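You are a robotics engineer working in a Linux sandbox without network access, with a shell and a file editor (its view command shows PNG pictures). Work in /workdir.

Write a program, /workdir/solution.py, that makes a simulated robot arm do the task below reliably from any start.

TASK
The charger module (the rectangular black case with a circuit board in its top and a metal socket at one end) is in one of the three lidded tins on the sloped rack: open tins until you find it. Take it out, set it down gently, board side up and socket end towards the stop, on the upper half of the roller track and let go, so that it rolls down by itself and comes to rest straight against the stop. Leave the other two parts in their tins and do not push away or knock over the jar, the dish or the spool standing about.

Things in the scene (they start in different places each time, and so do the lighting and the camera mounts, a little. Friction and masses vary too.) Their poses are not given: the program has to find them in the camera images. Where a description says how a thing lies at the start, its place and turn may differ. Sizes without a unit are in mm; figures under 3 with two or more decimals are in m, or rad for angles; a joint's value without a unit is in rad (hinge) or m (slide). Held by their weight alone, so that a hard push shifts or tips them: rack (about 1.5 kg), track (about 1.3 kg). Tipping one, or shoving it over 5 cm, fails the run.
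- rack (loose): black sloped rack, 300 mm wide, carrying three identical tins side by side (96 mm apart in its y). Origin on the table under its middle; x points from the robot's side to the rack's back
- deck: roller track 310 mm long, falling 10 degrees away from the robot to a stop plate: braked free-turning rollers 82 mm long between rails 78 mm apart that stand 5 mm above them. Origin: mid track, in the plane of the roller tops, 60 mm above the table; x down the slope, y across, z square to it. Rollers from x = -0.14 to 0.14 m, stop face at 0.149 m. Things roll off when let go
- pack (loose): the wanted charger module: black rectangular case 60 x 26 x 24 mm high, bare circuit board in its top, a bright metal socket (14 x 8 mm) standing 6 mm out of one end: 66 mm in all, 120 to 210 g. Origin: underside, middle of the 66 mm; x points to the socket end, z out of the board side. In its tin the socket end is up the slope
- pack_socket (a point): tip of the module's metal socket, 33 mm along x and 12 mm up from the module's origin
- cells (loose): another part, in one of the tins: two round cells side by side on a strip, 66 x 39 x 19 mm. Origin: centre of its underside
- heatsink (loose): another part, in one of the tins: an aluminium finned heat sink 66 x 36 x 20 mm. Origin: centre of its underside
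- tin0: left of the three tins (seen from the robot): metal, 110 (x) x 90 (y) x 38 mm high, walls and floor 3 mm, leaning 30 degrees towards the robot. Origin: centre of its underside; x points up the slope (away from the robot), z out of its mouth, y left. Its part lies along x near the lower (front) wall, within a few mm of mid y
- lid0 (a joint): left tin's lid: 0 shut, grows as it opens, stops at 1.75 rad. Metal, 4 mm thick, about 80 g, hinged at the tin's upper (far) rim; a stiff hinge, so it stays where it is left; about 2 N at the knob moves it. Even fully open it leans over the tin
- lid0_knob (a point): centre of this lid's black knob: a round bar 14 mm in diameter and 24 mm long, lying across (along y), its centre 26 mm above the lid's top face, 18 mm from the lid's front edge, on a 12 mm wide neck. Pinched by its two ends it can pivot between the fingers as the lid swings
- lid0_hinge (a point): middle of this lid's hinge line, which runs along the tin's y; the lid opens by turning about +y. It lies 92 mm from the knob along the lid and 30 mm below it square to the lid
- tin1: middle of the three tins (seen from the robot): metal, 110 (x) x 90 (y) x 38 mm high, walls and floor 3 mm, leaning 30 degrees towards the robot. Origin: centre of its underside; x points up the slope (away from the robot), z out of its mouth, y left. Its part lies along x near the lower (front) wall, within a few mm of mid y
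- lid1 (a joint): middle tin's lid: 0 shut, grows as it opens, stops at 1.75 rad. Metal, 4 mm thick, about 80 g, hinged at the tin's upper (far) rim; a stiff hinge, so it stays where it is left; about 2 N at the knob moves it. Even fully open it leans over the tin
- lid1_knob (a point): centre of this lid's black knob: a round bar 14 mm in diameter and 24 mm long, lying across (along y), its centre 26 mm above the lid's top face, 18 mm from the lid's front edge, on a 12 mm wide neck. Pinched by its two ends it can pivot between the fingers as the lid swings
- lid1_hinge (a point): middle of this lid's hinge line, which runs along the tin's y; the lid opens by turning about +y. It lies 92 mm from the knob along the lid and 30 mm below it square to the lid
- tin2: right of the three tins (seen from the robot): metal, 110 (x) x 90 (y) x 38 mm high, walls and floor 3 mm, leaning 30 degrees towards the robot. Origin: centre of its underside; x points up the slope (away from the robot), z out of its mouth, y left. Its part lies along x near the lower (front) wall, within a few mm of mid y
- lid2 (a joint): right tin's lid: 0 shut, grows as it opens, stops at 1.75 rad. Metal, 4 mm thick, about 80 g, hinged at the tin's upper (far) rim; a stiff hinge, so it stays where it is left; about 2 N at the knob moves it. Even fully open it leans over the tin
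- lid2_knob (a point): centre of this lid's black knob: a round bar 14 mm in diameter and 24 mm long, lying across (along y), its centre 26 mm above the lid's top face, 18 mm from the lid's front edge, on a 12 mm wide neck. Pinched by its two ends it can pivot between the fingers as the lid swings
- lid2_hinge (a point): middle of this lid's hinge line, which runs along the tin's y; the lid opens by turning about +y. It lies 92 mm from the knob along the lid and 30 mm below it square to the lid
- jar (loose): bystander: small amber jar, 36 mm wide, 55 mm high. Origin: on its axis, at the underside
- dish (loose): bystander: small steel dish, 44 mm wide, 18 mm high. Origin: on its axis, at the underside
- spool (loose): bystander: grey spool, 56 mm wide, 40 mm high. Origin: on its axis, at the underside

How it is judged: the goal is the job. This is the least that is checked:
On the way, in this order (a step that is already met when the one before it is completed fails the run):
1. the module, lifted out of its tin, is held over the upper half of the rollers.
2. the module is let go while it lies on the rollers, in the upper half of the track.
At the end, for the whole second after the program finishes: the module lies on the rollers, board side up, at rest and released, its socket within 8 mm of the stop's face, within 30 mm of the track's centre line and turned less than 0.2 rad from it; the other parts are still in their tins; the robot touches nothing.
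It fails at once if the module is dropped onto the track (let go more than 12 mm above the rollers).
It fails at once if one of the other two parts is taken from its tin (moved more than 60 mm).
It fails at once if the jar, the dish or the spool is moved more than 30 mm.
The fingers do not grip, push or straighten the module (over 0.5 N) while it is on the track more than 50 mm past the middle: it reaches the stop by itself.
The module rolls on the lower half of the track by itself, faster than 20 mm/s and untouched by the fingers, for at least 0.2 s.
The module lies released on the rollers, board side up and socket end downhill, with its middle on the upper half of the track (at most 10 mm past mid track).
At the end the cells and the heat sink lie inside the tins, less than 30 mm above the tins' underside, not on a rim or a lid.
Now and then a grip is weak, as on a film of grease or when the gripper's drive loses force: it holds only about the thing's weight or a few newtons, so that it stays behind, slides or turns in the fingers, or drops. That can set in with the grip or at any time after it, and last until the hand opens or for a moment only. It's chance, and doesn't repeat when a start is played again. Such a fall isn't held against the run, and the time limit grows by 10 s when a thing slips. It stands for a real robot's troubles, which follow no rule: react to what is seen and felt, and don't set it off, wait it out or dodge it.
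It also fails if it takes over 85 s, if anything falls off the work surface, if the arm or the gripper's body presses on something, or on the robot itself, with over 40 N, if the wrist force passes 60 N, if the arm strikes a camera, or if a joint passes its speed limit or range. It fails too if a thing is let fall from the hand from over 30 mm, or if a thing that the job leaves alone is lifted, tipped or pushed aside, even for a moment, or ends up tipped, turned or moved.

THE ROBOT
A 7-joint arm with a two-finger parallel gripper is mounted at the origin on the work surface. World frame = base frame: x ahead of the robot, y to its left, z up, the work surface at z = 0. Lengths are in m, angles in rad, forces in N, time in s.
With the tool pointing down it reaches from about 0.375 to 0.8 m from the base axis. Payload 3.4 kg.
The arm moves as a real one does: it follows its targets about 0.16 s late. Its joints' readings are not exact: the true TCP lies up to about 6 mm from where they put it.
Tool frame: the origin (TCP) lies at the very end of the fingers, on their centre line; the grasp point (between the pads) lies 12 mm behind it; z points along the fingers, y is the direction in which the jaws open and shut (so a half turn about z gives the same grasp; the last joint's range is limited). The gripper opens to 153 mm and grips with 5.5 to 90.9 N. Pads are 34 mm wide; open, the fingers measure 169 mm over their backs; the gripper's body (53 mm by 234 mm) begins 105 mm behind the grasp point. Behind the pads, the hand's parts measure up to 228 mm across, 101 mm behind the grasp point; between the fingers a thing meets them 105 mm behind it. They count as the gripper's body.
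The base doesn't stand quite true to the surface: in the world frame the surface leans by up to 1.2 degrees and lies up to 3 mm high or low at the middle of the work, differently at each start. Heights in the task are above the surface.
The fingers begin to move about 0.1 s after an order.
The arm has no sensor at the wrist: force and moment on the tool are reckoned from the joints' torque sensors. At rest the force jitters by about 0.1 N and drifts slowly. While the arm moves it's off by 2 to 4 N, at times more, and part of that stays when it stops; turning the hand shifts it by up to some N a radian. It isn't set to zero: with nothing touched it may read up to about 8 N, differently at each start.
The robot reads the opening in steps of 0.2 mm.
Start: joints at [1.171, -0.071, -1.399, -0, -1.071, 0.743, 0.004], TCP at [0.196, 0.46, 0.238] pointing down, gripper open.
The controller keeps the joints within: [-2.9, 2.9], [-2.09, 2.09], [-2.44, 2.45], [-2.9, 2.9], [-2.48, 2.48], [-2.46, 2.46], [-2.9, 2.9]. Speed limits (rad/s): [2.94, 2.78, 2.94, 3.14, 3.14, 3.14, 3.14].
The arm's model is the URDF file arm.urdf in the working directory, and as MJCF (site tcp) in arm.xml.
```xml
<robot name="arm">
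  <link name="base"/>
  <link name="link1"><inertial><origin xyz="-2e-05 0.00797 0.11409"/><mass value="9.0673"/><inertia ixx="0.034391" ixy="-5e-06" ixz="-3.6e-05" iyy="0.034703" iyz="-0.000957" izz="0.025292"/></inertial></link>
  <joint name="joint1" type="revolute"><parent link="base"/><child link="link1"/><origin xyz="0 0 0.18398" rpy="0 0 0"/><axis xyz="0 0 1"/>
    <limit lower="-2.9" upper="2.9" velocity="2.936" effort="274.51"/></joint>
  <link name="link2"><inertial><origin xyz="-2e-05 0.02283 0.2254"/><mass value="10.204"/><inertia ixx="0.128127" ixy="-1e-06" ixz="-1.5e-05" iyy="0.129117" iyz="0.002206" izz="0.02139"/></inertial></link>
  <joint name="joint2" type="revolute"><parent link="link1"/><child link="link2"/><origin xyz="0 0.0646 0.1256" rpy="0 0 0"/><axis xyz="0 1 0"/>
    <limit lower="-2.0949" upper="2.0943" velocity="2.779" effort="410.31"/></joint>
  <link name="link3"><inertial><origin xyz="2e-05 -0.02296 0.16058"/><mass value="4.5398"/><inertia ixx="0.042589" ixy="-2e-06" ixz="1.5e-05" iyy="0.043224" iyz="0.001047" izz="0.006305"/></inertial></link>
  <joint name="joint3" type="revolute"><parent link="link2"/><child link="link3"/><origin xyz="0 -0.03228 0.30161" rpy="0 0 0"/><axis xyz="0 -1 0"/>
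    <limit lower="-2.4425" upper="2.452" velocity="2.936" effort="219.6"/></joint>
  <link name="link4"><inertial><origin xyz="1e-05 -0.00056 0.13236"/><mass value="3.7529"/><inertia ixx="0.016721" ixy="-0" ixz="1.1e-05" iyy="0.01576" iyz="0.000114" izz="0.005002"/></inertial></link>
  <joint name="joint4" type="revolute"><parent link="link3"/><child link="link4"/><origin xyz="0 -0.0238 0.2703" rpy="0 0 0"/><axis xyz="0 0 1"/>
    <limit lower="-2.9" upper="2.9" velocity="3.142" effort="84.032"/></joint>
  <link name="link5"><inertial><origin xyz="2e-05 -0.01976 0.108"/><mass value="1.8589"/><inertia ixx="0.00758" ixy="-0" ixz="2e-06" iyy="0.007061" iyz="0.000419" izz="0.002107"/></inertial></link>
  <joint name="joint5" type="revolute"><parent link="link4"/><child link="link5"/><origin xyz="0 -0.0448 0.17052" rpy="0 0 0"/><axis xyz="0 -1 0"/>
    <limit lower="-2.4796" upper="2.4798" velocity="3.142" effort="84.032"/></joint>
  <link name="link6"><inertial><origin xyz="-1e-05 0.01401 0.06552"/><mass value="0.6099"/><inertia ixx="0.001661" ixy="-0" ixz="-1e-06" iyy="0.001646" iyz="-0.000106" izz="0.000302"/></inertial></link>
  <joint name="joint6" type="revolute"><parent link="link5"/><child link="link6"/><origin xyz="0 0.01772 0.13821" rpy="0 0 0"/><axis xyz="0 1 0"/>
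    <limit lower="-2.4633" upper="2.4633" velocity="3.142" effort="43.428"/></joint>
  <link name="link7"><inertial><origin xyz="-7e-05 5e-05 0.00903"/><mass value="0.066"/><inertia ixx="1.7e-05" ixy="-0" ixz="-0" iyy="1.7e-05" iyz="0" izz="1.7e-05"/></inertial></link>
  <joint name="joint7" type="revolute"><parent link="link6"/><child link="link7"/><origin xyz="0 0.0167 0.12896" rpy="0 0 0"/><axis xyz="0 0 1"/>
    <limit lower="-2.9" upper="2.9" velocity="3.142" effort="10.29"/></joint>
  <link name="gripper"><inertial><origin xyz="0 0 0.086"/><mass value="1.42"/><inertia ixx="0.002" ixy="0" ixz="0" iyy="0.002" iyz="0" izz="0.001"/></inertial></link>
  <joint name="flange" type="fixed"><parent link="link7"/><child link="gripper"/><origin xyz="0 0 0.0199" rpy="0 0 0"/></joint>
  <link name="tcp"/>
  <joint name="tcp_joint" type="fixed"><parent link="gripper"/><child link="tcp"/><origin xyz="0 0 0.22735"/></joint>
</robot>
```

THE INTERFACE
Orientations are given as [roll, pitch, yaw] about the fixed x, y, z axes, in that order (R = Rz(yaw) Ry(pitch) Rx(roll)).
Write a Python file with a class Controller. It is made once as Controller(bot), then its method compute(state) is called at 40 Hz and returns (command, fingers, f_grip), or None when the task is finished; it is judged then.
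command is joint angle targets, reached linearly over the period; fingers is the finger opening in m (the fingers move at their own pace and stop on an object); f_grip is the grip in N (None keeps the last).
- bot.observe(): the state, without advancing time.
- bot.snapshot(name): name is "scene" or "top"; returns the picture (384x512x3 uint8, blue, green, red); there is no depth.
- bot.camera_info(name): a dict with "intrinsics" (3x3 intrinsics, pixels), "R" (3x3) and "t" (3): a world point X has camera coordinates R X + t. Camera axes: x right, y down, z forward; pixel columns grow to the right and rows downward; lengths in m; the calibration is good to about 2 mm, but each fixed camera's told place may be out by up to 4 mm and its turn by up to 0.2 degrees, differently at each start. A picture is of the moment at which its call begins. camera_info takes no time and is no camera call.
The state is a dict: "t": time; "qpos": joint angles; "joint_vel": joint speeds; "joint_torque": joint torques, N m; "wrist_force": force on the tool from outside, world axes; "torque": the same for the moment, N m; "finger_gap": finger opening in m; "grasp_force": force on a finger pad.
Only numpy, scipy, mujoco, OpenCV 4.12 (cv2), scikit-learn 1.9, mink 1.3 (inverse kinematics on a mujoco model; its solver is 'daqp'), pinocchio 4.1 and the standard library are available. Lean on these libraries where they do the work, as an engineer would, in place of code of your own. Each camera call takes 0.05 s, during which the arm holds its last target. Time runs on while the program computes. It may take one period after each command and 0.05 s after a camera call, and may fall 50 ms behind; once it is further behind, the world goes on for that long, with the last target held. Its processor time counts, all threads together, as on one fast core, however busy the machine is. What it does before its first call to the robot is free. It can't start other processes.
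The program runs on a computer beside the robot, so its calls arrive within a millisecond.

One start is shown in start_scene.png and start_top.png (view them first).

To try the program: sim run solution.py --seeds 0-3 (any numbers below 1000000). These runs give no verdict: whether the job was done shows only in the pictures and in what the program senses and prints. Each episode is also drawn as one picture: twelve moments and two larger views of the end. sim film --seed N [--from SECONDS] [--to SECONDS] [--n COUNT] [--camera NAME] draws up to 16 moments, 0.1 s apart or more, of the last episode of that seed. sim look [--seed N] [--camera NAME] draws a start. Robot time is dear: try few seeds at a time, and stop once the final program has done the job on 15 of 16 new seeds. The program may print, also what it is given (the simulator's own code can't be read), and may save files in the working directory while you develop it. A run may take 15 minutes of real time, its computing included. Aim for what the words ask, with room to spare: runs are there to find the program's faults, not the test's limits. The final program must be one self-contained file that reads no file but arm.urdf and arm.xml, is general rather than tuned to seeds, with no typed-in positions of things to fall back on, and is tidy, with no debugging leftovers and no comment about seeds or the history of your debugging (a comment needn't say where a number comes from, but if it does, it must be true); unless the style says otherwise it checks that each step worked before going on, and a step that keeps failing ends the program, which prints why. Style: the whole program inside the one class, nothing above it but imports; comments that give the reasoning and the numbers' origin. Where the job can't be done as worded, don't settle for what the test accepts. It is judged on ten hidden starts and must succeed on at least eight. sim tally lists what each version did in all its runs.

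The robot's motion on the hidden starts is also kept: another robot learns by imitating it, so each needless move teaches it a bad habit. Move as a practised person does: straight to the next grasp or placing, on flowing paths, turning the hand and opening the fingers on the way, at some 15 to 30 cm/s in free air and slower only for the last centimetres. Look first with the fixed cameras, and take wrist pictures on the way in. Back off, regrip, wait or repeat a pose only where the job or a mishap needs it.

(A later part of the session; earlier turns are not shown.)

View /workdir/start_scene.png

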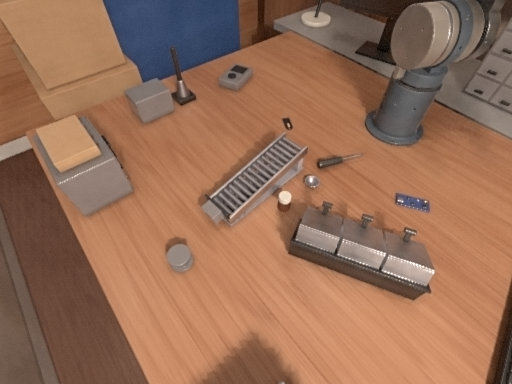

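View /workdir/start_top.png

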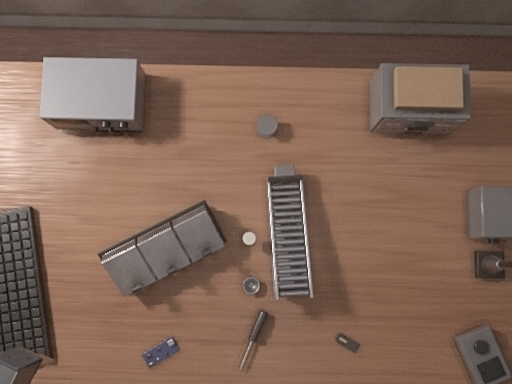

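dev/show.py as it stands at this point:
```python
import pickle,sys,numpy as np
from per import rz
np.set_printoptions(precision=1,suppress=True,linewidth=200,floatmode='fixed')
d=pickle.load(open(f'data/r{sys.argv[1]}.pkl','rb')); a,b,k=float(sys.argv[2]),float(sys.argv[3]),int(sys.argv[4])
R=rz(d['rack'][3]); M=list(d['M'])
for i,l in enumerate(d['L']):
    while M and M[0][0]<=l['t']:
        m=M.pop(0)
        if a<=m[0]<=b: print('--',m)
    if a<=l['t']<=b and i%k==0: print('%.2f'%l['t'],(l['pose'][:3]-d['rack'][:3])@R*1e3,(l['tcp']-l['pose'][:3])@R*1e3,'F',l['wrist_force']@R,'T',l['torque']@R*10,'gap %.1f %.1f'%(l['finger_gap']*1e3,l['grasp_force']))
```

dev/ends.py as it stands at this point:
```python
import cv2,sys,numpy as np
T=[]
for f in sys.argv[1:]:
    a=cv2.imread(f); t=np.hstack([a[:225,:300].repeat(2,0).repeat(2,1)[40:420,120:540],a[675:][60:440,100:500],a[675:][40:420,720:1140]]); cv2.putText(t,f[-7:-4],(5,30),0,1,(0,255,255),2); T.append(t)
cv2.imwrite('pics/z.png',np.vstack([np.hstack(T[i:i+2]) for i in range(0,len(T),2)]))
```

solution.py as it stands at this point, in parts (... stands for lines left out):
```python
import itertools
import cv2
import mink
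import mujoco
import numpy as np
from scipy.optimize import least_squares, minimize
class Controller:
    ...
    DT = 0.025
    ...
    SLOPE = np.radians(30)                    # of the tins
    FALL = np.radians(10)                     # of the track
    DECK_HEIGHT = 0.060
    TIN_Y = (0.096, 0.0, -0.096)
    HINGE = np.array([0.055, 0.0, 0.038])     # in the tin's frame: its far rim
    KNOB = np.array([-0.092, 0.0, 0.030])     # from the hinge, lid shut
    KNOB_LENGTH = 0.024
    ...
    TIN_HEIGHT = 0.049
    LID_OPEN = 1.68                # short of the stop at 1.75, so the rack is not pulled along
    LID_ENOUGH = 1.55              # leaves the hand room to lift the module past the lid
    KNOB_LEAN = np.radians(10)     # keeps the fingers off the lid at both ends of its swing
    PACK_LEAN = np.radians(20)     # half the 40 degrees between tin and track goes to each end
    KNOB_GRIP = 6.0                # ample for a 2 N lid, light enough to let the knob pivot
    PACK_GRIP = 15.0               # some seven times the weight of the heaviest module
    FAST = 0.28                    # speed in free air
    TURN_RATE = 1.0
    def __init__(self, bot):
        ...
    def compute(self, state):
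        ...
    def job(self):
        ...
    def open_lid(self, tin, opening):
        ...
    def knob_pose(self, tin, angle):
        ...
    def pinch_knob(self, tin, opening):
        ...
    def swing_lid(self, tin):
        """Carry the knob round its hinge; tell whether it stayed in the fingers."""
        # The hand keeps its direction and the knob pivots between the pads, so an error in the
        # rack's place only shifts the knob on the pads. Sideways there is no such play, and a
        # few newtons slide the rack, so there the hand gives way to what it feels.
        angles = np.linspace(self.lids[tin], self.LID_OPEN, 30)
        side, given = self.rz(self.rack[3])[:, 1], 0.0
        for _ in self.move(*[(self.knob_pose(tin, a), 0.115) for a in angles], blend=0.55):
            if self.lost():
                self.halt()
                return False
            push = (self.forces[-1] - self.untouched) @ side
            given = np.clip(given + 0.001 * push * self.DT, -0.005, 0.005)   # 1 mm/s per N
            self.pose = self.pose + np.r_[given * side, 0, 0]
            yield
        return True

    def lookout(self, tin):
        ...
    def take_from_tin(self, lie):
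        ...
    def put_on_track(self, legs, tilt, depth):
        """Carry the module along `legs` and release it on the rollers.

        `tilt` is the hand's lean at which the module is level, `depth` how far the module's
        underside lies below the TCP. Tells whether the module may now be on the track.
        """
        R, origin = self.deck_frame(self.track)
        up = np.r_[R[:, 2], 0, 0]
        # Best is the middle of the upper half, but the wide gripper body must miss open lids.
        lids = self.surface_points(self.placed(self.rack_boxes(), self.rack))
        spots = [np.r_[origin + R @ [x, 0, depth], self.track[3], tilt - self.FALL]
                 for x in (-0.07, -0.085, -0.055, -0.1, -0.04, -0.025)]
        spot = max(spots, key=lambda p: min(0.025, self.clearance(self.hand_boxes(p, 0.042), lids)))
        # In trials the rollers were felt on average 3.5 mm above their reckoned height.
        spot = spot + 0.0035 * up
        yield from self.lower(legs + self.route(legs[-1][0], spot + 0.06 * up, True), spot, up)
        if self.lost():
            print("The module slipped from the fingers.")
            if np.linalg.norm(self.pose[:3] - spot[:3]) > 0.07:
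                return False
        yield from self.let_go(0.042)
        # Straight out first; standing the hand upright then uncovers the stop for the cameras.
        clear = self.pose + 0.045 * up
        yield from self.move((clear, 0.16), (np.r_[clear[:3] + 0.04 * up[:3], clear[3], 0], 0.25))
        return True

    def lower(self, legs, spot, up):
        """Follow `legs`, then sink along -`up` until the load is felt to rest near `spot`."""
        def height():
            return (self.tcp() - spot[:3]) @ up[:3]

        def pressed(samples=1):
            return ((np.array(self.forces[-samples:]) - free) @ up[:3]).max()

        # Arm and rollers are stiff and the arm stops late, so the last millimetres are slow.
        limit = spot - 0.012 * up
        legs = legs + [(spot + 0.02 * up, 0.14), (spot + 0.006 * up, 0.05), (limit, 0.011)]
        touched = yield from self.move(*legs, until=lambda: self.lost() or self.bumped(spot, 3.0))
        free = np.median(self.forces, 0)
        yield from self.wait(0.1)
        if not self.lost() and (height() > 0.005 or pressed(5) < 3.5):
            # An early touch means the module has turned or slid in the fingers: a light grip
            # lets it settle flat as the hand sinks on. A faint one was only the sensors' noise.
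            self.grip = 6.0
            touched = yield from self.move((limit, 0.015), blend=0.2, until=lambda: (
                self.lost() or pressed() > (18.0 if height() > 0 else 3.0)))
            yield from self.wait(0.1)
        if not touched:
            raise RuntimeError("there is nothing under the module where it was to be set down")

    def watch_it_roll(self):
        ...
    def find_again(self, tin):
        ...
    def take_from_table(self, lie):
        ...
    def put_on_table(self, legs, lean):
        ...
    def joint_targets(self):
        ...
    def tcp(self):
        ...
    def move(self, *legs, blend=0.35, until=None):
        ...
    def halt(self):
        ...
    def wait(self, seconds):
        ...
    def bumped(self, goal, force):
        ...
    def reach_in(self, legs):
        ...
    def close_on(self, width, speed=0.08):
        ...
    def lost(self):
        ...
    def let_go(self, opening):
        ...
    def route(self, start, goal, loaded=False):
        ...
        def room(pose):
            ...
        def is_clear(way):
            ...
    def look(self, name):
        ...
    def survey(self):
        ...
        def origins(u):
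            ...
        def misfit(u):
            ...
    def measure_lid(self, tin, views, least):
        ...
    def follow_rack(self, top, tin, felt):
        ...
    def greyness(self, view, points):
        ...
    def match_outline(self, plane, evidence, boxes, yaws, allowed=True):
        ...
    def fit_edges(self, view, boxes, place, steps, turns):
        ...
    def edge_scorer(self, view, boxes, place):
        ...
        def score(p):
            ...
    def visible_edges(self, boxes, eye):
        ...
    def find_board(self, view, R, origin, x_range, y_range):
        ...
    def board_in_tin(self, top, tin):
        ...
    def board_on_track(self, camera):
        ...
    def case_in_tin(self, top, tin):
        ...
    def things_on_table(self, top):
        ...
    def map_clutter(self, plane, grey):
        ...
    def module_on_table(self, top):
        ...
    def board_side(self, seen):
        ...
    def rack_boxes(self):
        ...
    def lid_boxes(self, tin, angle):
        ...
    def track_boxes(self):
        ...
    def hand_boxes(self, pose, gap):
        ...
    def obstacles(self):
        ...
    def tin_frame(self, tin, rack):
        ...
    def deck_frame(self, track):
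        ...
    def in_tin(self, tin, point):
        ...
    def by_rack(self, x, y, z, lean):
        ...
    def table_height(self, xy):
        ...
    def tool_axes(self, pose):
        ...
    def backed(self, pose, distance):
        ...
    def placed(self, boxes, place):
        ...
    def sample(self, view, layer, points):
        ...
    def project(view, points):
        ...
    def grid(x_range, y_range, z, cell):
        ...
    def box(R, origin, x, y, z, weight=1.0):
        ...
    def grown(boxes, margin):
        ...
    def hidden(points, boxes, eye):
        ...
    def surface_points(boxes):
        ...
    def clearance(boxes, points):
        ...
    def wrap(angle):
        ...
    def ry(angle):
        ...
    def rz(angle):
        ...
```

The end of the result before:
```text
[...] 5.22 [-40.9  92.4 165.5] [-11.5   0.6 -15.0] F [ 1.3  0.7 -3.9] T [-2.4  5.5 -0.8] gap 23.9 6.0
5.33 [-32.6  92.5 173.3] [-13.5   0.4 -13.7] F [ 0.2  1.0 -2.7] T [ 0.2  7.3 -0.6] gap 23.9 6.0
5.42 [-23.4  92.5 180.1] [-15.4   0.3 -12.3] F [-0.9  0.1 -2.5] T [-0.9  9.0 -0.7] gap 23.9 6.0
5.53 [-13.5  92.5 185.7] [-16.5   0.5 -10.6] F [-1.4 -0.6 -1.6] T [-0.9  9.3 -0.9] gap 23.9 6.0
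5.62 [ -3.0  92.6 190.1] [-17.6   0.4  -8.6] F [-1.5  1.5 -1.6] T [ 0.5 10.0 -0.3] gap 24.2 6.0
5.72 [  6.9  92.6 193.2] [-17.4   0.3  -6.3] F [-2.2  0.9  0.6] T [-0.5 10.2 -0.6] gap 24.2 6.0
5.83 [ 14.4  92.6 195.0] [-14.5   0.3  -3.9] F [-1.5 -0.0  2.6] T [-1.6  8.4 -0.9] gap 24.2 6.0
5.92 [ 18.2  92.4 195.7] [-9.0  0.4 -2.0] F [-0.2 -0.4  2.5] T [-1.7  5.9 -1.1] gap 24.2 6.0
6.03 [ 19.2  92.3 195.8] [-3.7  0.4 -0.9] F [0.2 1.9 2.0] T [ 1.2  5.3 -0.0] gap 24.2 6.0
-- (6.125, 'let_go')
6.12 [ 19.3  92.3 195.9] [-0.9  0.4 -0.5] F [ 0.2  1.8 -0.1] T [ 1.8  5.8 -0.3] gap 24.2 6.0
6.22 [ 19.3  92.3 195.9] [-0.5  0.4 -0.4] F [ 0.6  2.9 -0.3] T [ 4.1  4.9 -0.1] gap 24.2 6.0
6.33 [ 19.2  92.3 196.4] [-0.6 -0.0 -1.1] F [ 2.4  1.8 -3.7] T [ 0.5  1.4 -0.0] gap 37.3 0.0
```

```bash
cd /workdir; sed -i 's/0.115) for a in angles\], blend=0.55):/0.14) for a in angles]):/' solution.py; cd dev; python show.py 109 19.7 21.4 2; python show.py 109 23.6 25 2
```

```text
19.73 [-33.8 -96.1  61.5] [-11.2   1.5  19.2] F [-1.0  1.6 -2.8] T [ 5.5  3.8 -3.1] gap 50.0 0.0
19.77 [-31.7 -96.1  58.0] [-9.4  1.3 17.0] F [-1.6  2.3 -2.8] T [ 5.5  4.2 -4.7] gap 50.0 0.0
19.82 [-30.3 -96.1  55.4] [-7.6  1.3 14.0] F [-0.3  2.3 -2.9] T [ 5.7  3.5 -2.7] gap 50.0 0.0
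19.88 [-29.1 -96.1  53.5] [-6.1  1.3 11.0] F [-0.8  2.4 -2.6] T [ 4.9  4.0 -3.2] gap 50.0 0.0
19.93 [-28.1 -96.1  51.8] [-5.0  1.2  8.6] F [-0.7  3.3 -2.4] T [ 5.0  4.2 -3.6] gap 50.0 0.0
19.98 [-27.3 -96.1  50.2] [-4.3  1.0  6.9] F [-1.4  2.4 -3.2] T [ 6.1  3.9 -3.9] gap 50.0 0.0
20.02 [-26.6 -96.1  49.0] [-3.6  0.8  5.7] F [-1.5  2.0 -1.3] T [ 2.7  5.3 -4.0] gap 50.0 0.0
20.07 [-26.2 -96.1  48.3] [-2.8  0.4  4.8] F [-1.5  1.6 -2.3] T [ 4.2  4.5 -3.5] gap 50.0 0.0
20.12 [-26.0 -96.1  48.0] [-1.8  0.2  3.9] F [-1.6  3.6 -2.4] T [ 5.8  4.3 -5.1] gap 50.0 0.0
20.18 [-25.9 -96.1  47.9] [-1.0 -0.0  2.9] F [-1.8  2.3 -1.9] T [ 4.6  4.7 -5.0] gap 50.0 0.0
-- (20.225, 'close_on')
20.23 [-25.9 -96.1  47.9] [-0.4 -0.1  2.1] F [-2.3  1.8 -2.7] T [ 5.3  4.6 -5.4] gap 50.0 0.0
20.27 [-25.9 -96.1  47.9] [-0.1 -0.2  1.5] F [-1.7  1.3 -2.1] T [ 4.2  4.6 -4.0] gap 50.0 0.0
20.32 [-25.9 -96.1  47.9] [ 0.0 -0.2  1.1] F [-2.1  1.9 -2.5] T [ 4.9  4.7 -5.0] gap 50.0 0.0
20.38 [-25.9 -96.1  47.9] [ 0.1 -0.2  0.9] F [-2.3  2.0 -2.3] T [ 4.8  4.9 -5.1] gap 47.8 0.0
20.43 [-25.9 -96.1  47.9] [ 0.2 -0.2  0.8] F [-2.5  1.9 -2.5] T [ 5.5  4.7 -5.4] gap 44.6 0.0
20.48 [-25.9 -96.1  47.9] [ 0.3 -0.2  0.8] F [-2.3  1.9 -2.2] T [ 5.0  4.9 -5.4] gap 40.8 0.0
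20.52 [-25.9 -96.1  47.9] [ 0.3 -0.2  0.7] F [-2.3  2.0 -2.2] T [ 5.0  4.8 -5.3] gap 36.9 0.0
20.57 [-25.9 -96.1  47.9] [ 0.2 -0.2  0.6] F [-2.3  2.2 -2.1] T [ 4.6  5.0 -5.4] gap 32.9 0.0
20.62 [-25.9 -96.1  47.9] [ 0.2 -0.2  0.5] F [-2.3  2.5 -1.9] T [ 4.7  5.0 -5.5] gap 28.9 0.0
20.68 [-25.9 -96.1  47.9] [ 0.2 -0.2  0.4] F [-3.8  3.5  2.3] T [ 7.1  6.2 -4.0] gap 26.1 14.9
-- (20.725, 'put_on_track')
-- (20.725, 'route')
-- (20.725, 'lower')
20.73 [-25.9 -96.1  47.9] [ 0.2 -0.2  0.4] F [-4.4  2.9  4.3] T [ 5.1  5.7 -4.6] gap 26.1 14.9
20.77 [-25.9 -96.1  48.3] [ 0.2 -0.2  0.1] F [-4.6  2.7  4.5] T [ 4.8  5.8 -4.8] gap 26.1 14.9
20.82 [-25.9 -96.1  49.7] [ 0.2 -0.2 -1.3] F [-4.3  2.7  4.6] T [ 4.9  5.6 -4.9] gap 26.1 14.9
20.88 [-25.9 -96.1  52.7] [ 0.2 -0.2 -4.4] F [-1.7  2.4 -2.1] T [ 4.9  3.3 -5.1] gap 25.9 12.2
20.93 [-25.9 -96.1  57.5] [ 0.2 -0.2 -9.2] F [-1.1  2.3 -3.6] T [ 5.1  4.2 -4.9] gap 25.9 10.0
20.98 [-25.9 -96.1  63.8] [ -0.3  -0.0 -14.9] F [-1.4  1.6 -4.4] T [ 5.2  3.8 -5.4] gap 25.9 9.8
21.02 [-25.9 -96.1  70.6] [ -1.3   0.5 -20.1] F [-2.1  0.8 -3.6] T [ 2.8  5.6 -4.8] gap 25.9 9.8
21.07 [-26.1 -96.1  77.7] [ -1.8   0.7 -23.6] F [-1.5  1.8 -3.1] T [ 2.0  6.0 -3.6] gap 25.9 9.8
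21.12 [-27.2 -96.1  84.9] [ -0.5   0.7 -25.3] F [-1.5  2.4 -3.6] T [ 4.7  5.6 -3.8] gap 25.9 9.8
21.18 [-30.0 -96.1  92.6] [  2.9   0.5 -25.9] F [ 0.1  2.6 -3.6] T [ 5.8  4.3 -1.7] gap 25.9 9.7
21.23 [-26.4 -95.9  74.6] [0.0 0.0 0.0] F [-0.5  0.4 -2.6] T [ 4.6  3.7 -1.9] gap 17.4 0.0
21.27 [-26.4 -95.9  74.6] [ 0.4 -0.3  8.1] F [-1.9  2.5 -0.9] T [ 6.6  4.3 -0.8] gap 6.0 0.0
21.32 [-26.4 -95.9  74.6] [ 3.0 -1.6 13.4] F [ 0.7  2.4 -0.1] T [ 8.3  0.4 -2.2] gap 2.0 0.0
21.38 [-26.6 -95.9  75.1] [ 4.3 -2.2 12.5] F [-0.2  1.7 -1.0] T [ 6.4  2.0 -3.7] gap 0.7 0.0
23.62 [-25.9 -95.1  47.9] [-1.8  0.2  2.0] F [-0.4  2.0 -1.8] T [ 3.8  4.2 -2.3] gap 50.0 0.0
-- (23.675, 'close_on')
23.68 [-25.9 -95.1  47.9] [-1.2  0.1  1.2] F [-0.8  2.1 -2.3] T [ 4.9  4.0 -3.0] gap 50.0 0.0
23.73 [-25.9 -95.1  47.9] [-0.8  0.1  0.7] F [-0.9  1.5 -2.2] T [ 4.2  4.1 -2.4] gap 50.0 0.0
23.77 [-25.9 -95.1  47.9] [-0.5  0.0  0.5] F [-1.2  1.3 -1.2] T [ 2.6  5.0 -3.0] gap 50.0 0.0
23.82 [-25.9 -95.1  47.9] [-0.2 -0.1  0.5] F [-1.2  2.0 -1.3] T [ 3.2  4.7 -3.1] gap 47.8 0.0
23.88 [-25.9 -95.1  47.9] [-0.0 -0.1  0.5] F [-1.1  1.3 -0.8] T [ 2.5  4.9 -2.8] gap 44.6 0.0
23.93 [-25.9 -95.1  47.9] [ 0.1 -0.2  0.6] F [-1.1  1.6 -1.2] T [ 2.9  4.9 -3.0] gap 40.8 0.0
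23.98 [-25.9 -95.1  47.9] [ 0.2 -0.2  0.6] F [-1.2  1.8 -1.4] T [ 3.4  4.7 -3.5] gap 36.9 0.0
24.02 [-25.9 -95.1  47.9] [ 0.2 -0.2  0.5] F [-1.4  2.1 -1.6] T [ 3.8  4.7 -3.6] gap 32.9 0.0
24.07 [-25.9 -95.1  47.9] [ 0.1 -0.2  0.4] F [-1.3  1.9 -1.5] T [ 4.0  4.7 -3.6] gap 28.9 0.0
24.12 [-25.9 -95.1  47.9] [ 0.1 -0.1  0.4] F [-2.6  2.6  1.7] T [ 4.0  6.6 -3.3] gap 26.1 14.9
-- (24.175, 'put_on_track')
-- (24.175, 'route')
-- (24.175, 'lower')
24.18 [-25.9 -95.1  47.9] [ 0.1 -0.1  0.3] F [-3.8  2.8  1.6] T [ 4.2  8.5 -3.3] gap 26.1 14.9
24.23 [-25.9 -95.1  48.3] [ 0.2 -0.1 -0.0] F [-4.6  2.8  3.3] T [ 4.9  8.8 -3.2] gap 26.1 14.9
24.27 [-25.9 -95.1  49.7] [ 0.2 -0.1 -1.4] F [-5.0  3.0  3.2] T [ 5.2  9.5 -3.3] gap 26.1 14.9
24.32 [-25.9 -95.1  52.7] [ 0.2 -0.2 -4.4] F [-4.3  2.9  0.5] T [ 4.9 10.0 -3.4] gap 26.1 14.9
24.38 [-25.9 -95.1  57.5] [ 0.2 -0.2 -9.1] F [-1.1  1.8 -3.1] T [ 2.6  6.3 -4.0] gap 26.1 14.9
24.43 [-25.9 -95.1  63.8] [ -0.3   0.0 -14.8] F [-0.2  1.8 -4.0] T [ 3.2  4.0 -3.5] gap 26.1 14.9
24.48 [-25.9 -95.1  70.6] [ -1.2   0.4 -19.8] F [ 0.5  1.6 -4.6] T [ 3.9  5.7 -0.2] gap 26.1 14.9
24.52 [-26.1 -95.1  77.7] [ -1.6   0.7 -23.3] F [ 1.4  2.3 -5.4] T [5.2 4.8 1.8] gap 26.1 14.9
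24.57 [-27.2 -95.1  84.9] [ -0.4   0.7 -25.0] F [ 0.1  2.3 -6.6] T [ 8.0  4.3 -1.0] gap 26.1 14.9
24.62 [-30.0 -95.2  92.6] [  3.1   0.4 -25.7] F [ 0.2  0.5 -5.1] T [ 4.9  4.8 -0.5] gap 26.1 14.9
24.68 [-35.0 -95.3 100.9] [  8.7   0.3 -26.1] F [-0.3  1.8 -5.2] T [ 6.6  4.3 -3.1] gap 26.1 14.9
24.73 [-41.9 -95.4 109.6] [ 15.3   0.4 -26.8] F [ 0.2  2.1 -5.7] T [ 7.6  3.4 -3.2] gap 26.1 14.9
24.77 [-50.1 -95.5 118.5] [ 21.3   0.6 -27.7] F [ 0.7  1.4 -4.7] T [ 5.9  3.5 -1.9] gap 26.1 14.9
24.82 [-58.4 -95.1 127.3] [ 25.4   0.0 -28.4] F [ 0.4  3.1 -4.9] T [ 6.9  3.6 -3.3] gap 26.1 14.9
24.88 [-66.1 -92.9 134.8] [ 27.0  -2.5 -27.8] F [ 0.2  2.0 -2.9] T [ 3.0  5.2 -2.4] gap 26.1 14.9
24.93 [-72.5 -87.6 140.3] [ 26.4  -7.9 -24.7] F [-0.6  1.2 -4.6] T [ 5.3  4.8 -2.4] gap 26.1 14.9
24.98 [-77.6 -78.8 143.3] [ 24.2 -16.3 -19.0] F [-0.4  1.2 -3.5] T [ 4.0  5.4 -2.3] gap 26.1 14.9
```

```bash
cd /workdir; sed -i 's/limit = spot - 0.012 \* up/limit = spot - 0.016 * up/; s/# In trials the rollers were felt on average 3.5 mm above their reckoned height./# In trials the rollers were mostly felt a few millimetres above their reckoned height./' solution.py; diff dev/v12.py solution.py; rm -rf dev.py data; sim run solution.py --seeds 200-207 | tee run1.log | grep -v -e drawn -e printed; sim tally | tail -1
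```

```text
45c45
<     KNOB_GRIP = 7.0                # ample for a 2 N lid, light enough to let the knob pivot
---
>     KNOB_GRIP = 6.0                # ample for a 2 N lid, light enough to let the knob pivot
113d112
<             start = self.lids[tin]
116,119c115
<                 # The hand keeps its direction and the knob pivots between the pads. An error in
<                 # the rack's place then only shifts the knob on the pads and strains nothing.
<                 arc = [(self.knob_pose(tin, a), 0.14) for a in np.linspace(start, self.LID_OPEN, 30)]
<                 held = not (yield from self.move(*arc, until=self.lost))
---
>                 held = yield from self.swing_lid(tin)
159c155
<         gap = self.state["finger_gap"]
---
>         gap, self.untouched = self.state["finger_gap"], np.median(self.forces[-8:-1], 0)
162d157
<             untouched = np.median(self.forces[-8:-1], 0)
165c160
<             push = (np.mean(self.forces[-2:], 0) - untouched) @ side
---
>             push = (np.mean(self.forces[-2:], 0) - self.untouched) @ side
170a166,182
>     def swing_lid(self, tin):
>         """Carry the knob round its hinge; tell whether it stayed in the fingers."""
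>         # The hand keeps its direction and the knob pivots between the pads, so an error in the
>         # rack's place only shifts the knob on the pads. Sideways there is no such play, and a
>         # few newtons slide the rack, so there the hand gives way to what it feels.
>         angles = np.linspace(self.lids[tin], self.LID_OPEN, 30)
>         side, given = self.rz(self.rack[3])[:, 1], 0.0
>         for _ in self.move(*[(self.knob_pose(tin, a), 0.14) for a in angles]):
>             if self.lost():
>                 self.halt()
>                 return False
>             push = (self.forces[-1] - self.untouched) @ side
>             given = np.clip(given + 0.001 * push * self.DT, -0.005, 0.005)   # 1 mm/s per N
>             self.pose = self.pose + np.r_[given * side, 0, 0]
>             yield
>         return True
> 
201c213,214
<         if not lie["ready"]:   # it lies badly, so it goes by way of the table
---
>         # If it lay badly or on its side (24 mm between the pads), it goes by way of the table.
>         if not lie["ready"] or self.held < 0.025:
220c233
<         # In trials the rollers were felt on average 3.5 mm above their reckoned height.
---
>         # In trials the rollers were mostly felt a few millimetres above their reckoned height.
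242c255
<         limit = spot - 0.012 * up
---
>         limit = spot - 0.016 * up
405,406c418
<                 # The target runs ahead of the arm: call it back to where the arm is.
<                 self.pose = np.r_[self.tcp(), self.pose[3:]]
---
>                 self.halt()
408a421,424
> 
>     def halt(self):
>         """The target runs ahead of the arm: call it back to where the arm is."""
>         self.pose = np.r_[self.tcp(), self.pose[3:]]
seed 200: ran (25.19 s, 0.24 s of it while the program computed)
  peaks (forces smoothed over 0.04 s; joint_speed as a share of its limit): {'wrist_N': 12.25, 'joint_speed': 0.49}
    The module rests against the stop after 23.8 s.
seed 201: ran (20.18 s, 0.23 s of it while the program computed)
  peaks (forces smoothed over 0.04 s; joint_speed as a share of its limit): {'wrist_N': 12.38, 'joint_speed': 0.43}
    The module rests against the stop after 18.8 s.
seed 202: ran (15.53 s, 0.23 s of it while the program computed)
  peaks (forces smoothed over 0.04 s; joint_speed as a share of its limit): {'wrist_N': 12.82, 'joint_speed': 0.42}
    The module rests against the stop after 14.2 s.
seed 203: ran (15.7 s, 0.23 s of it while the program computed)
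  peaks (forces smoothed over 0.04 s; joint_speed as a share of its limit): {'wrist_N': 13.01, 'joint_speed': 0.43}
    The module rests against the stop after 14.3 s.
seed 204: ran (24.8 s, 0.23 s of it while the program computed)
  peaks (forces smoothed over 0.04 s; joint_speed as a share of its limit): {'wrist_N': 12.53, 'joint_speed': 0.45}
    The module rests against the stop after 23.4 s.
seed 205: ran (19.81 s, 0.23 s of it while the program computed)
  peaks (forces smoothed over 0.04 s; joint_speed as a share of its limit): {'wrist_N': 13.34, 'joint_speed': 0.48}
    The module rests against the stop after 18.5 s.
seed 206: ran (25.33 s, 0.23 s of it while the program computed)
  peaks (forces smoothed over 0.04 s; joint_speed as a share of its limit): {'wrist_N': 12.43, 'joint_speed': 0.5}
    The module rests against the stop after 24.0 s.
seed 207: ran (14.74 s, 0.22 s of it while the program computed)
  peaks (forces smoothed over 0.04 s; joint_speed as a share of its limit): {'wrist_N': 12.06, 'joint_speed': 0.46}
    The module rests against the stop after 13.4 s.
8 run
version 15, solution.py as it stands: 8 runs, on seeds 200-207; peak wrist force 13 N, highest fall 0 mm, largest shift of a thing to be left alone 4 mm
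```

```bash
cd /workdir; sim run solution.py --seeds 208-215 | tee run2.log | grep -v -e drawn -e printed; sim tally | tail -1; python dev/ends.py $(awk '/drawn/{print $5}' run1.log); mv pics/z.png pics/ends1.png; python dev/ends.py $(awk '/drawn/{print $5}' run2.log); mv pics/z.png pics/ends2.png; mv run*.log dev/; rm -rf __pycache__
```

View /workdir/pics/ends1.png

View /workdir/pics/ends2.png

```text
seed 208: ran (25.38 s, 0.26 s of it while the program computed)
  peaks (forces smoothed over 0.04 s; joint_speed as a share of its limit): {'wrist_N': 12.83, 'joint_speed': 0.47}
    The module rests against the stop after 24.0 s.
seed 209: ran (20.32 s, 0.25 s of it while the program computed)
  peaks (forces smoothed over 0.04 s; joint_speed as a share of its limit): {'wrist_N': 12.95, 'joint_speed': 0.46}
    The module rests against the stop after 19.0 s.
seed 210: ran (21.39 s, 0.24 s of it while the program computed)
  peaks (forces smoothed over 0.04 s; joint_speed as a share of its limit): {'wrist_N': 10.47, 'joint_speed': 0.41}
    The module rests against the stop after 20.0 s.
seed 211: ran (19.93 s, 0.23 s of it while the program computed)
  peaks (forces smoothed over 0.04 s; joint_speed as a share of its limit): {'wrist_N': 11.97, 'joint_speed': 0.46}
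    The module rests against the stop after 18.6 s.
seed 212: ran (26.48 s, 0.23 s of it while the program computed)
  peaks (forces smoothed over 0.04 s; joint_speed as a share of its limit): {'wrist_N': 12.61, 'joint_speed': 0.49}
    The module rests against the stop after 25.1 s.
seed 213: ran (20.73 s, 0.23 s of it while the program computed)
  peaks (forces smoothed over 0.04 s; joint_speed as a share of its limit): {'wrist_N': 12.4, 'joint_speed': 0.45}
    The module rests against the stop after 19.4 s.
seed 214: ran (25.67 s, 0.23 s of it while the program computed)
  peaks (forces smoothed over 0.04 s; joint_speed as a share of its limit): {'wrist_N': 12.18, 'joint_speed': 0.46}
    The module rests against the stop after 24.3 s.
seed 215: ran (15.01 s, 0.23 s of it while the program computed)
  peaks (forces smoothed over 0.04 s; joint_speed as a share of its limit): {'wrist_N': 12.78, 'joint_speed': 0.44}
    The module rests against the stop after 13.7 s.
8 run
version 15, solution.py as it stands: 16 runs, on seeds 200-215; peak wrist force 13 N, highest fall 0 mm, largest shift of a thing to be left alone 5 mm
```

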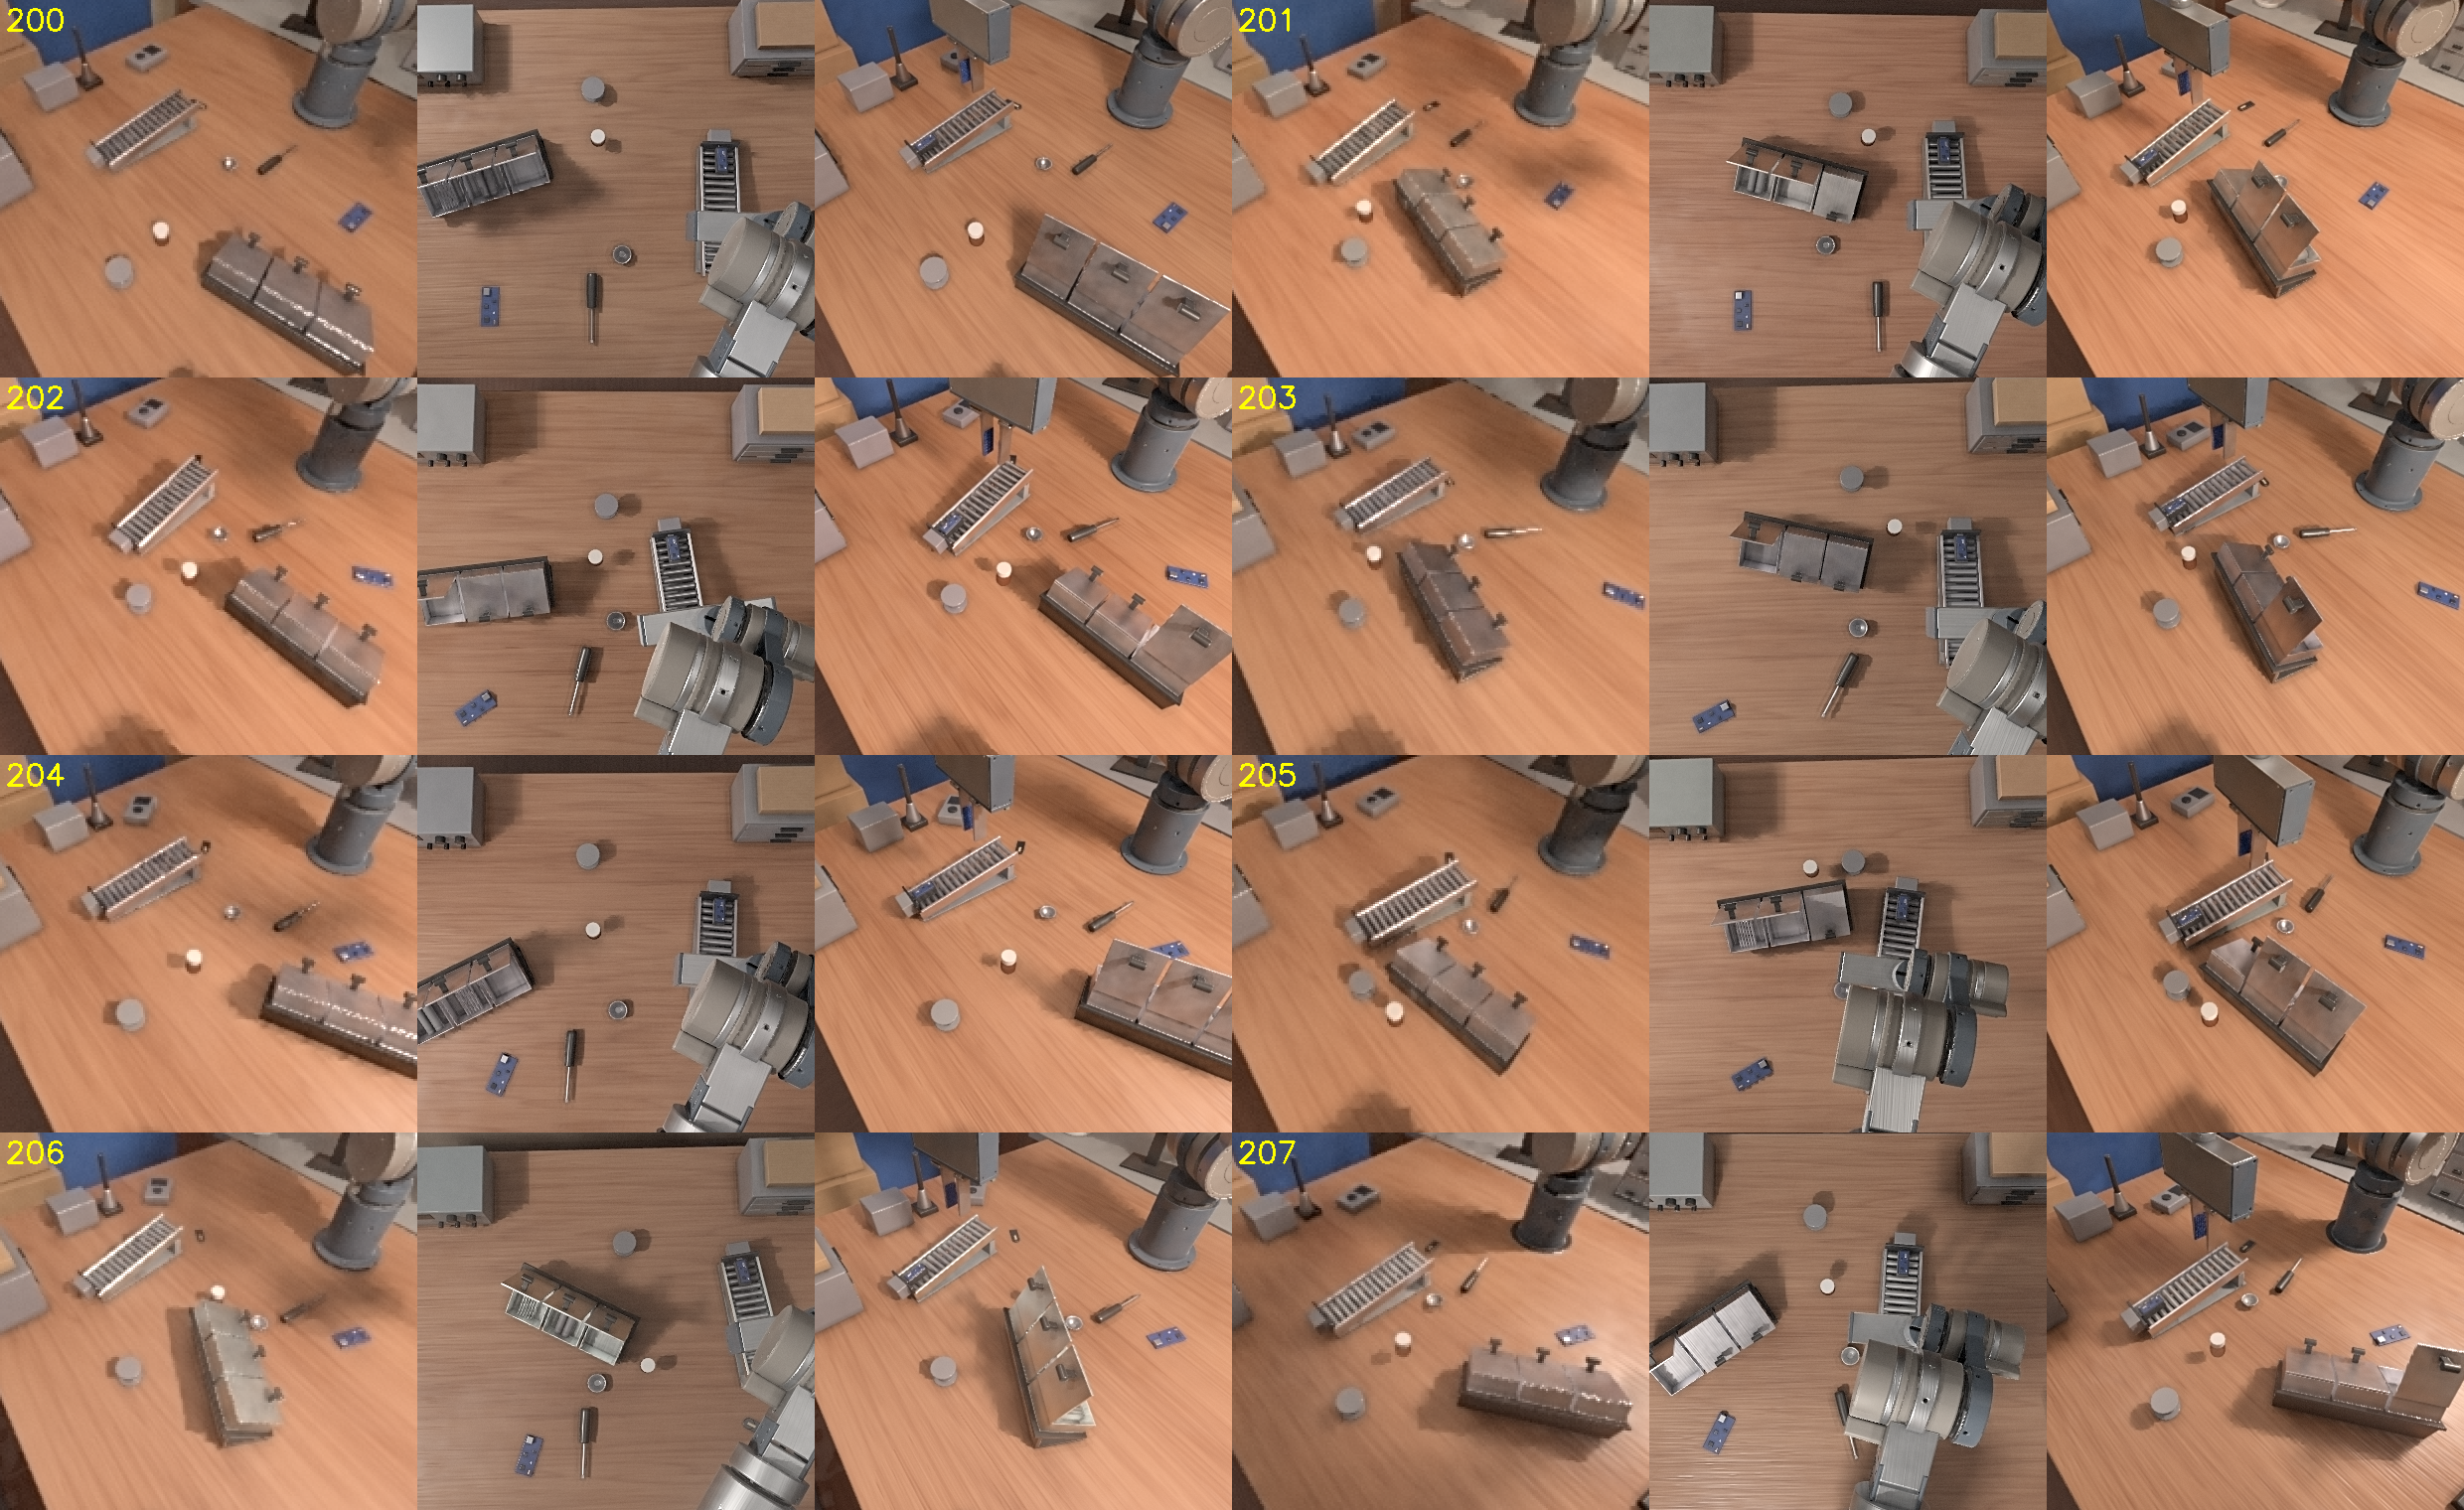

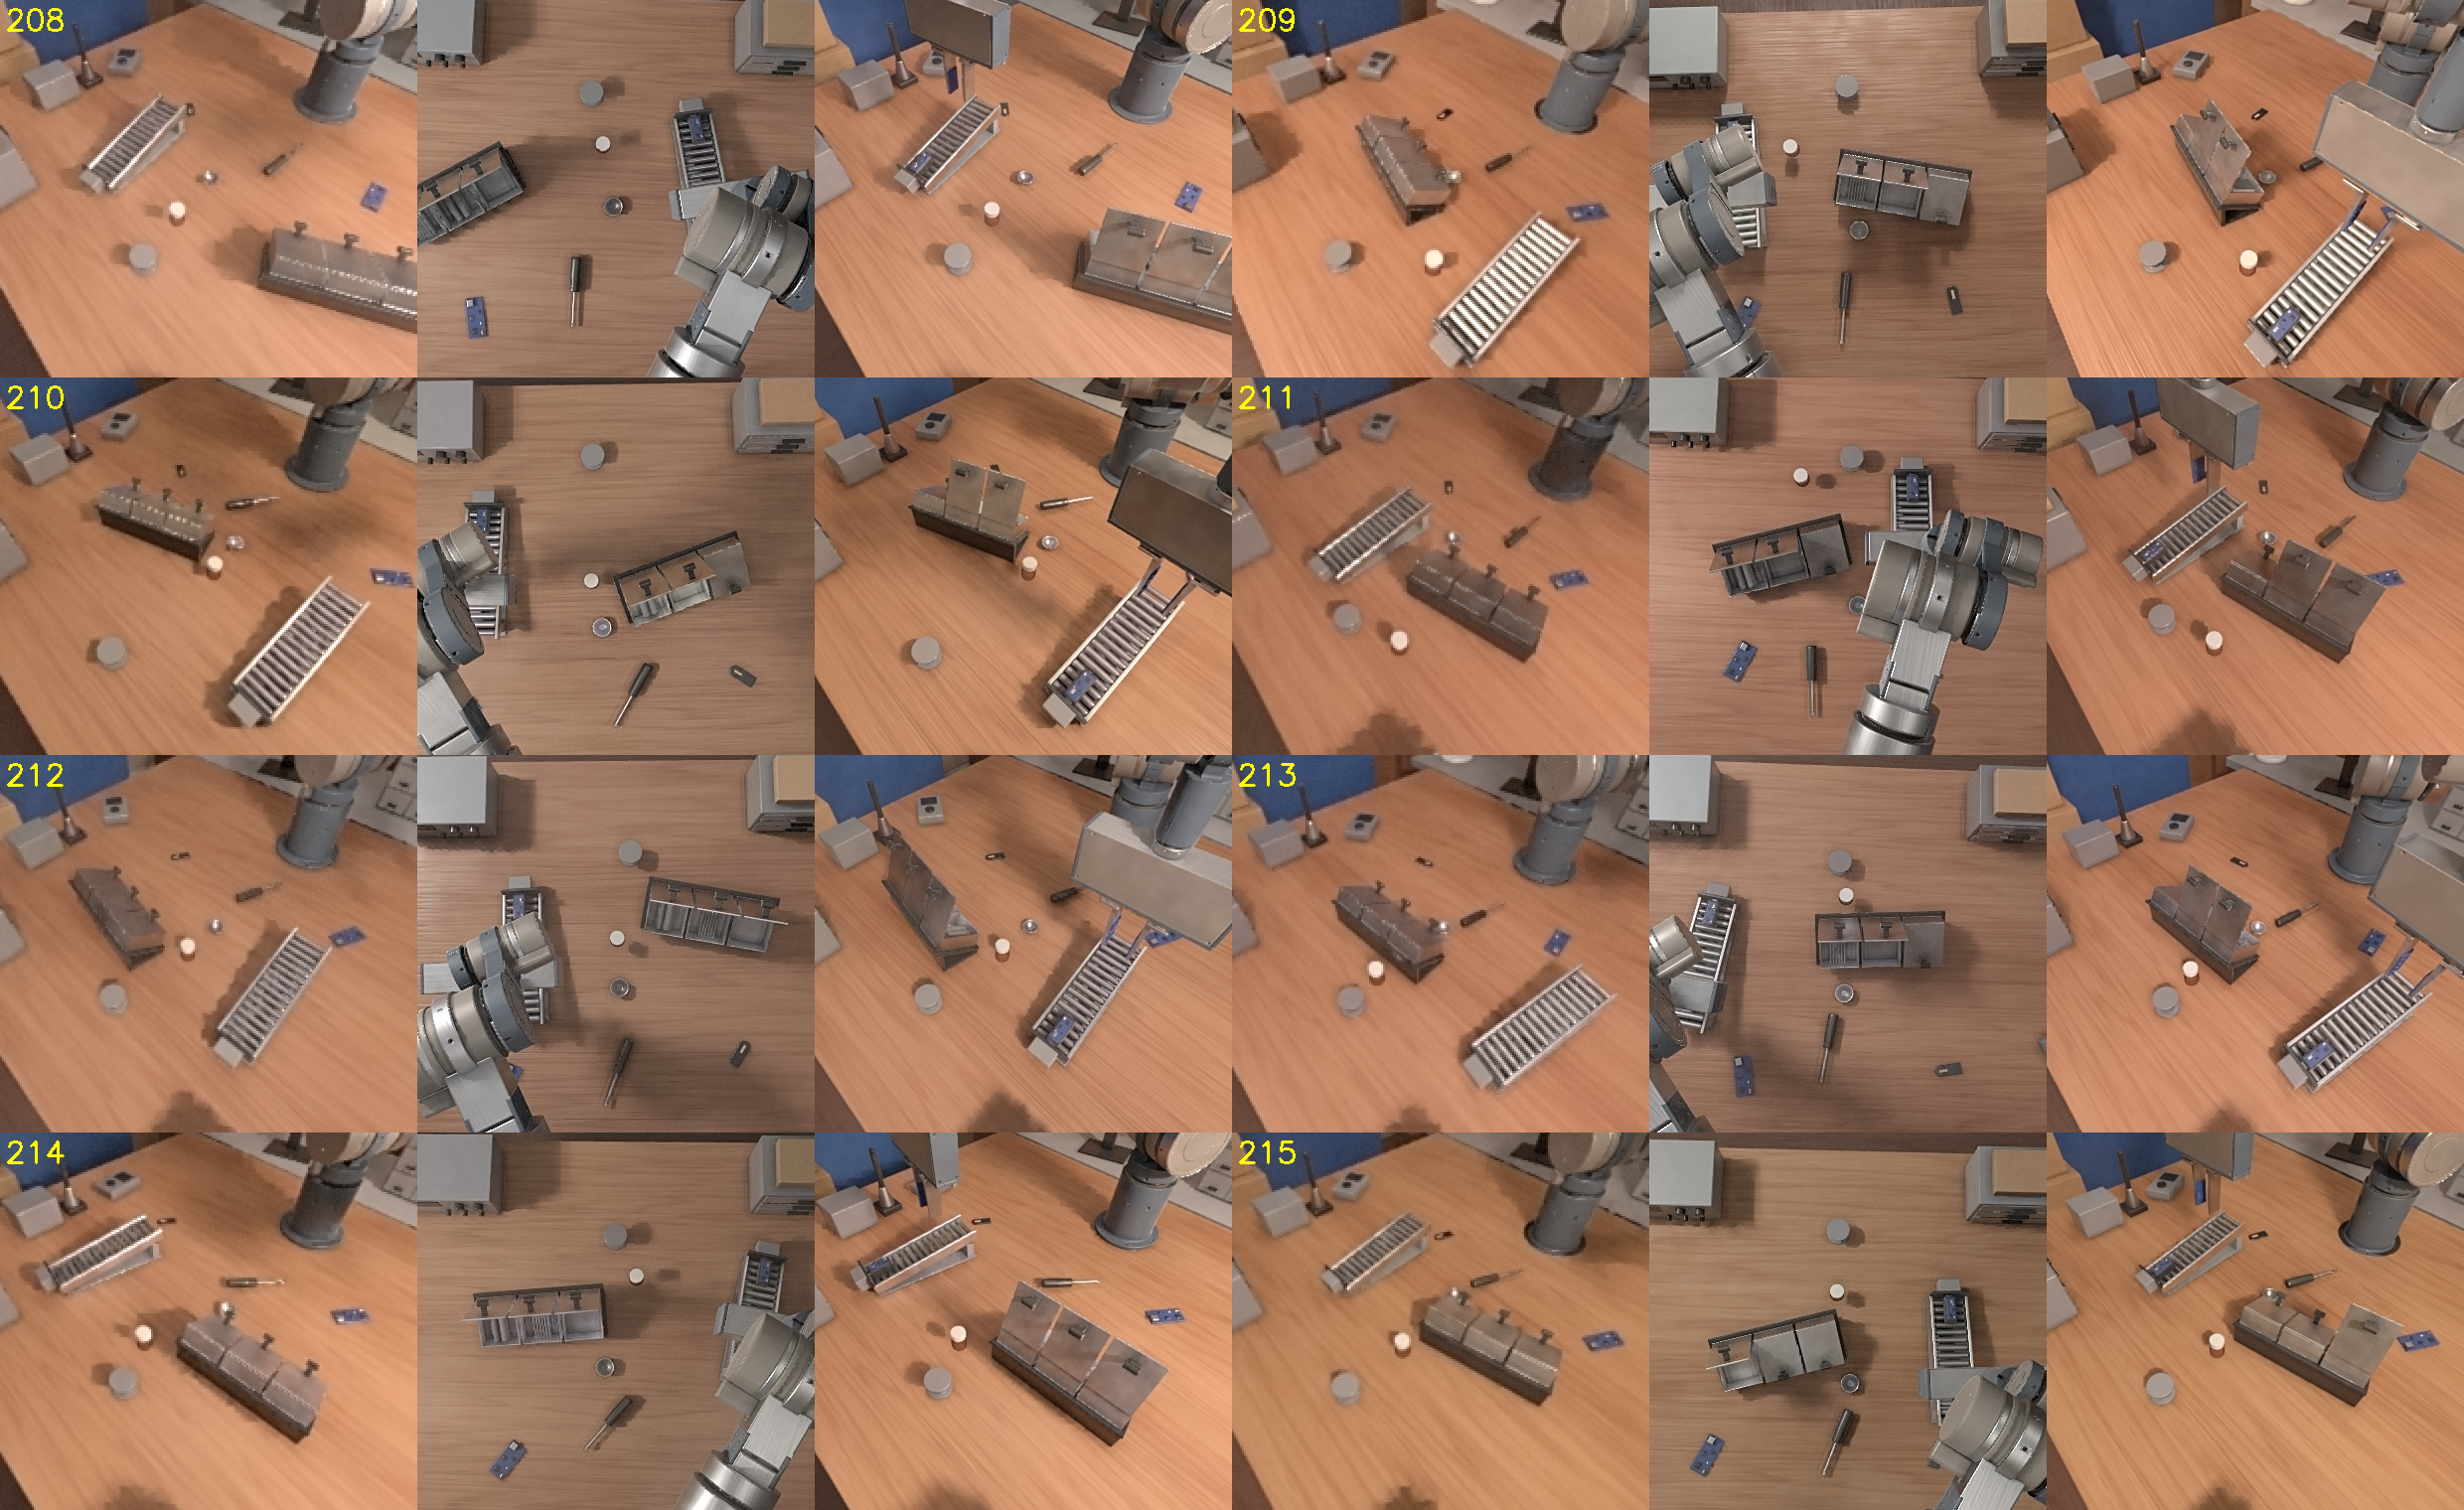

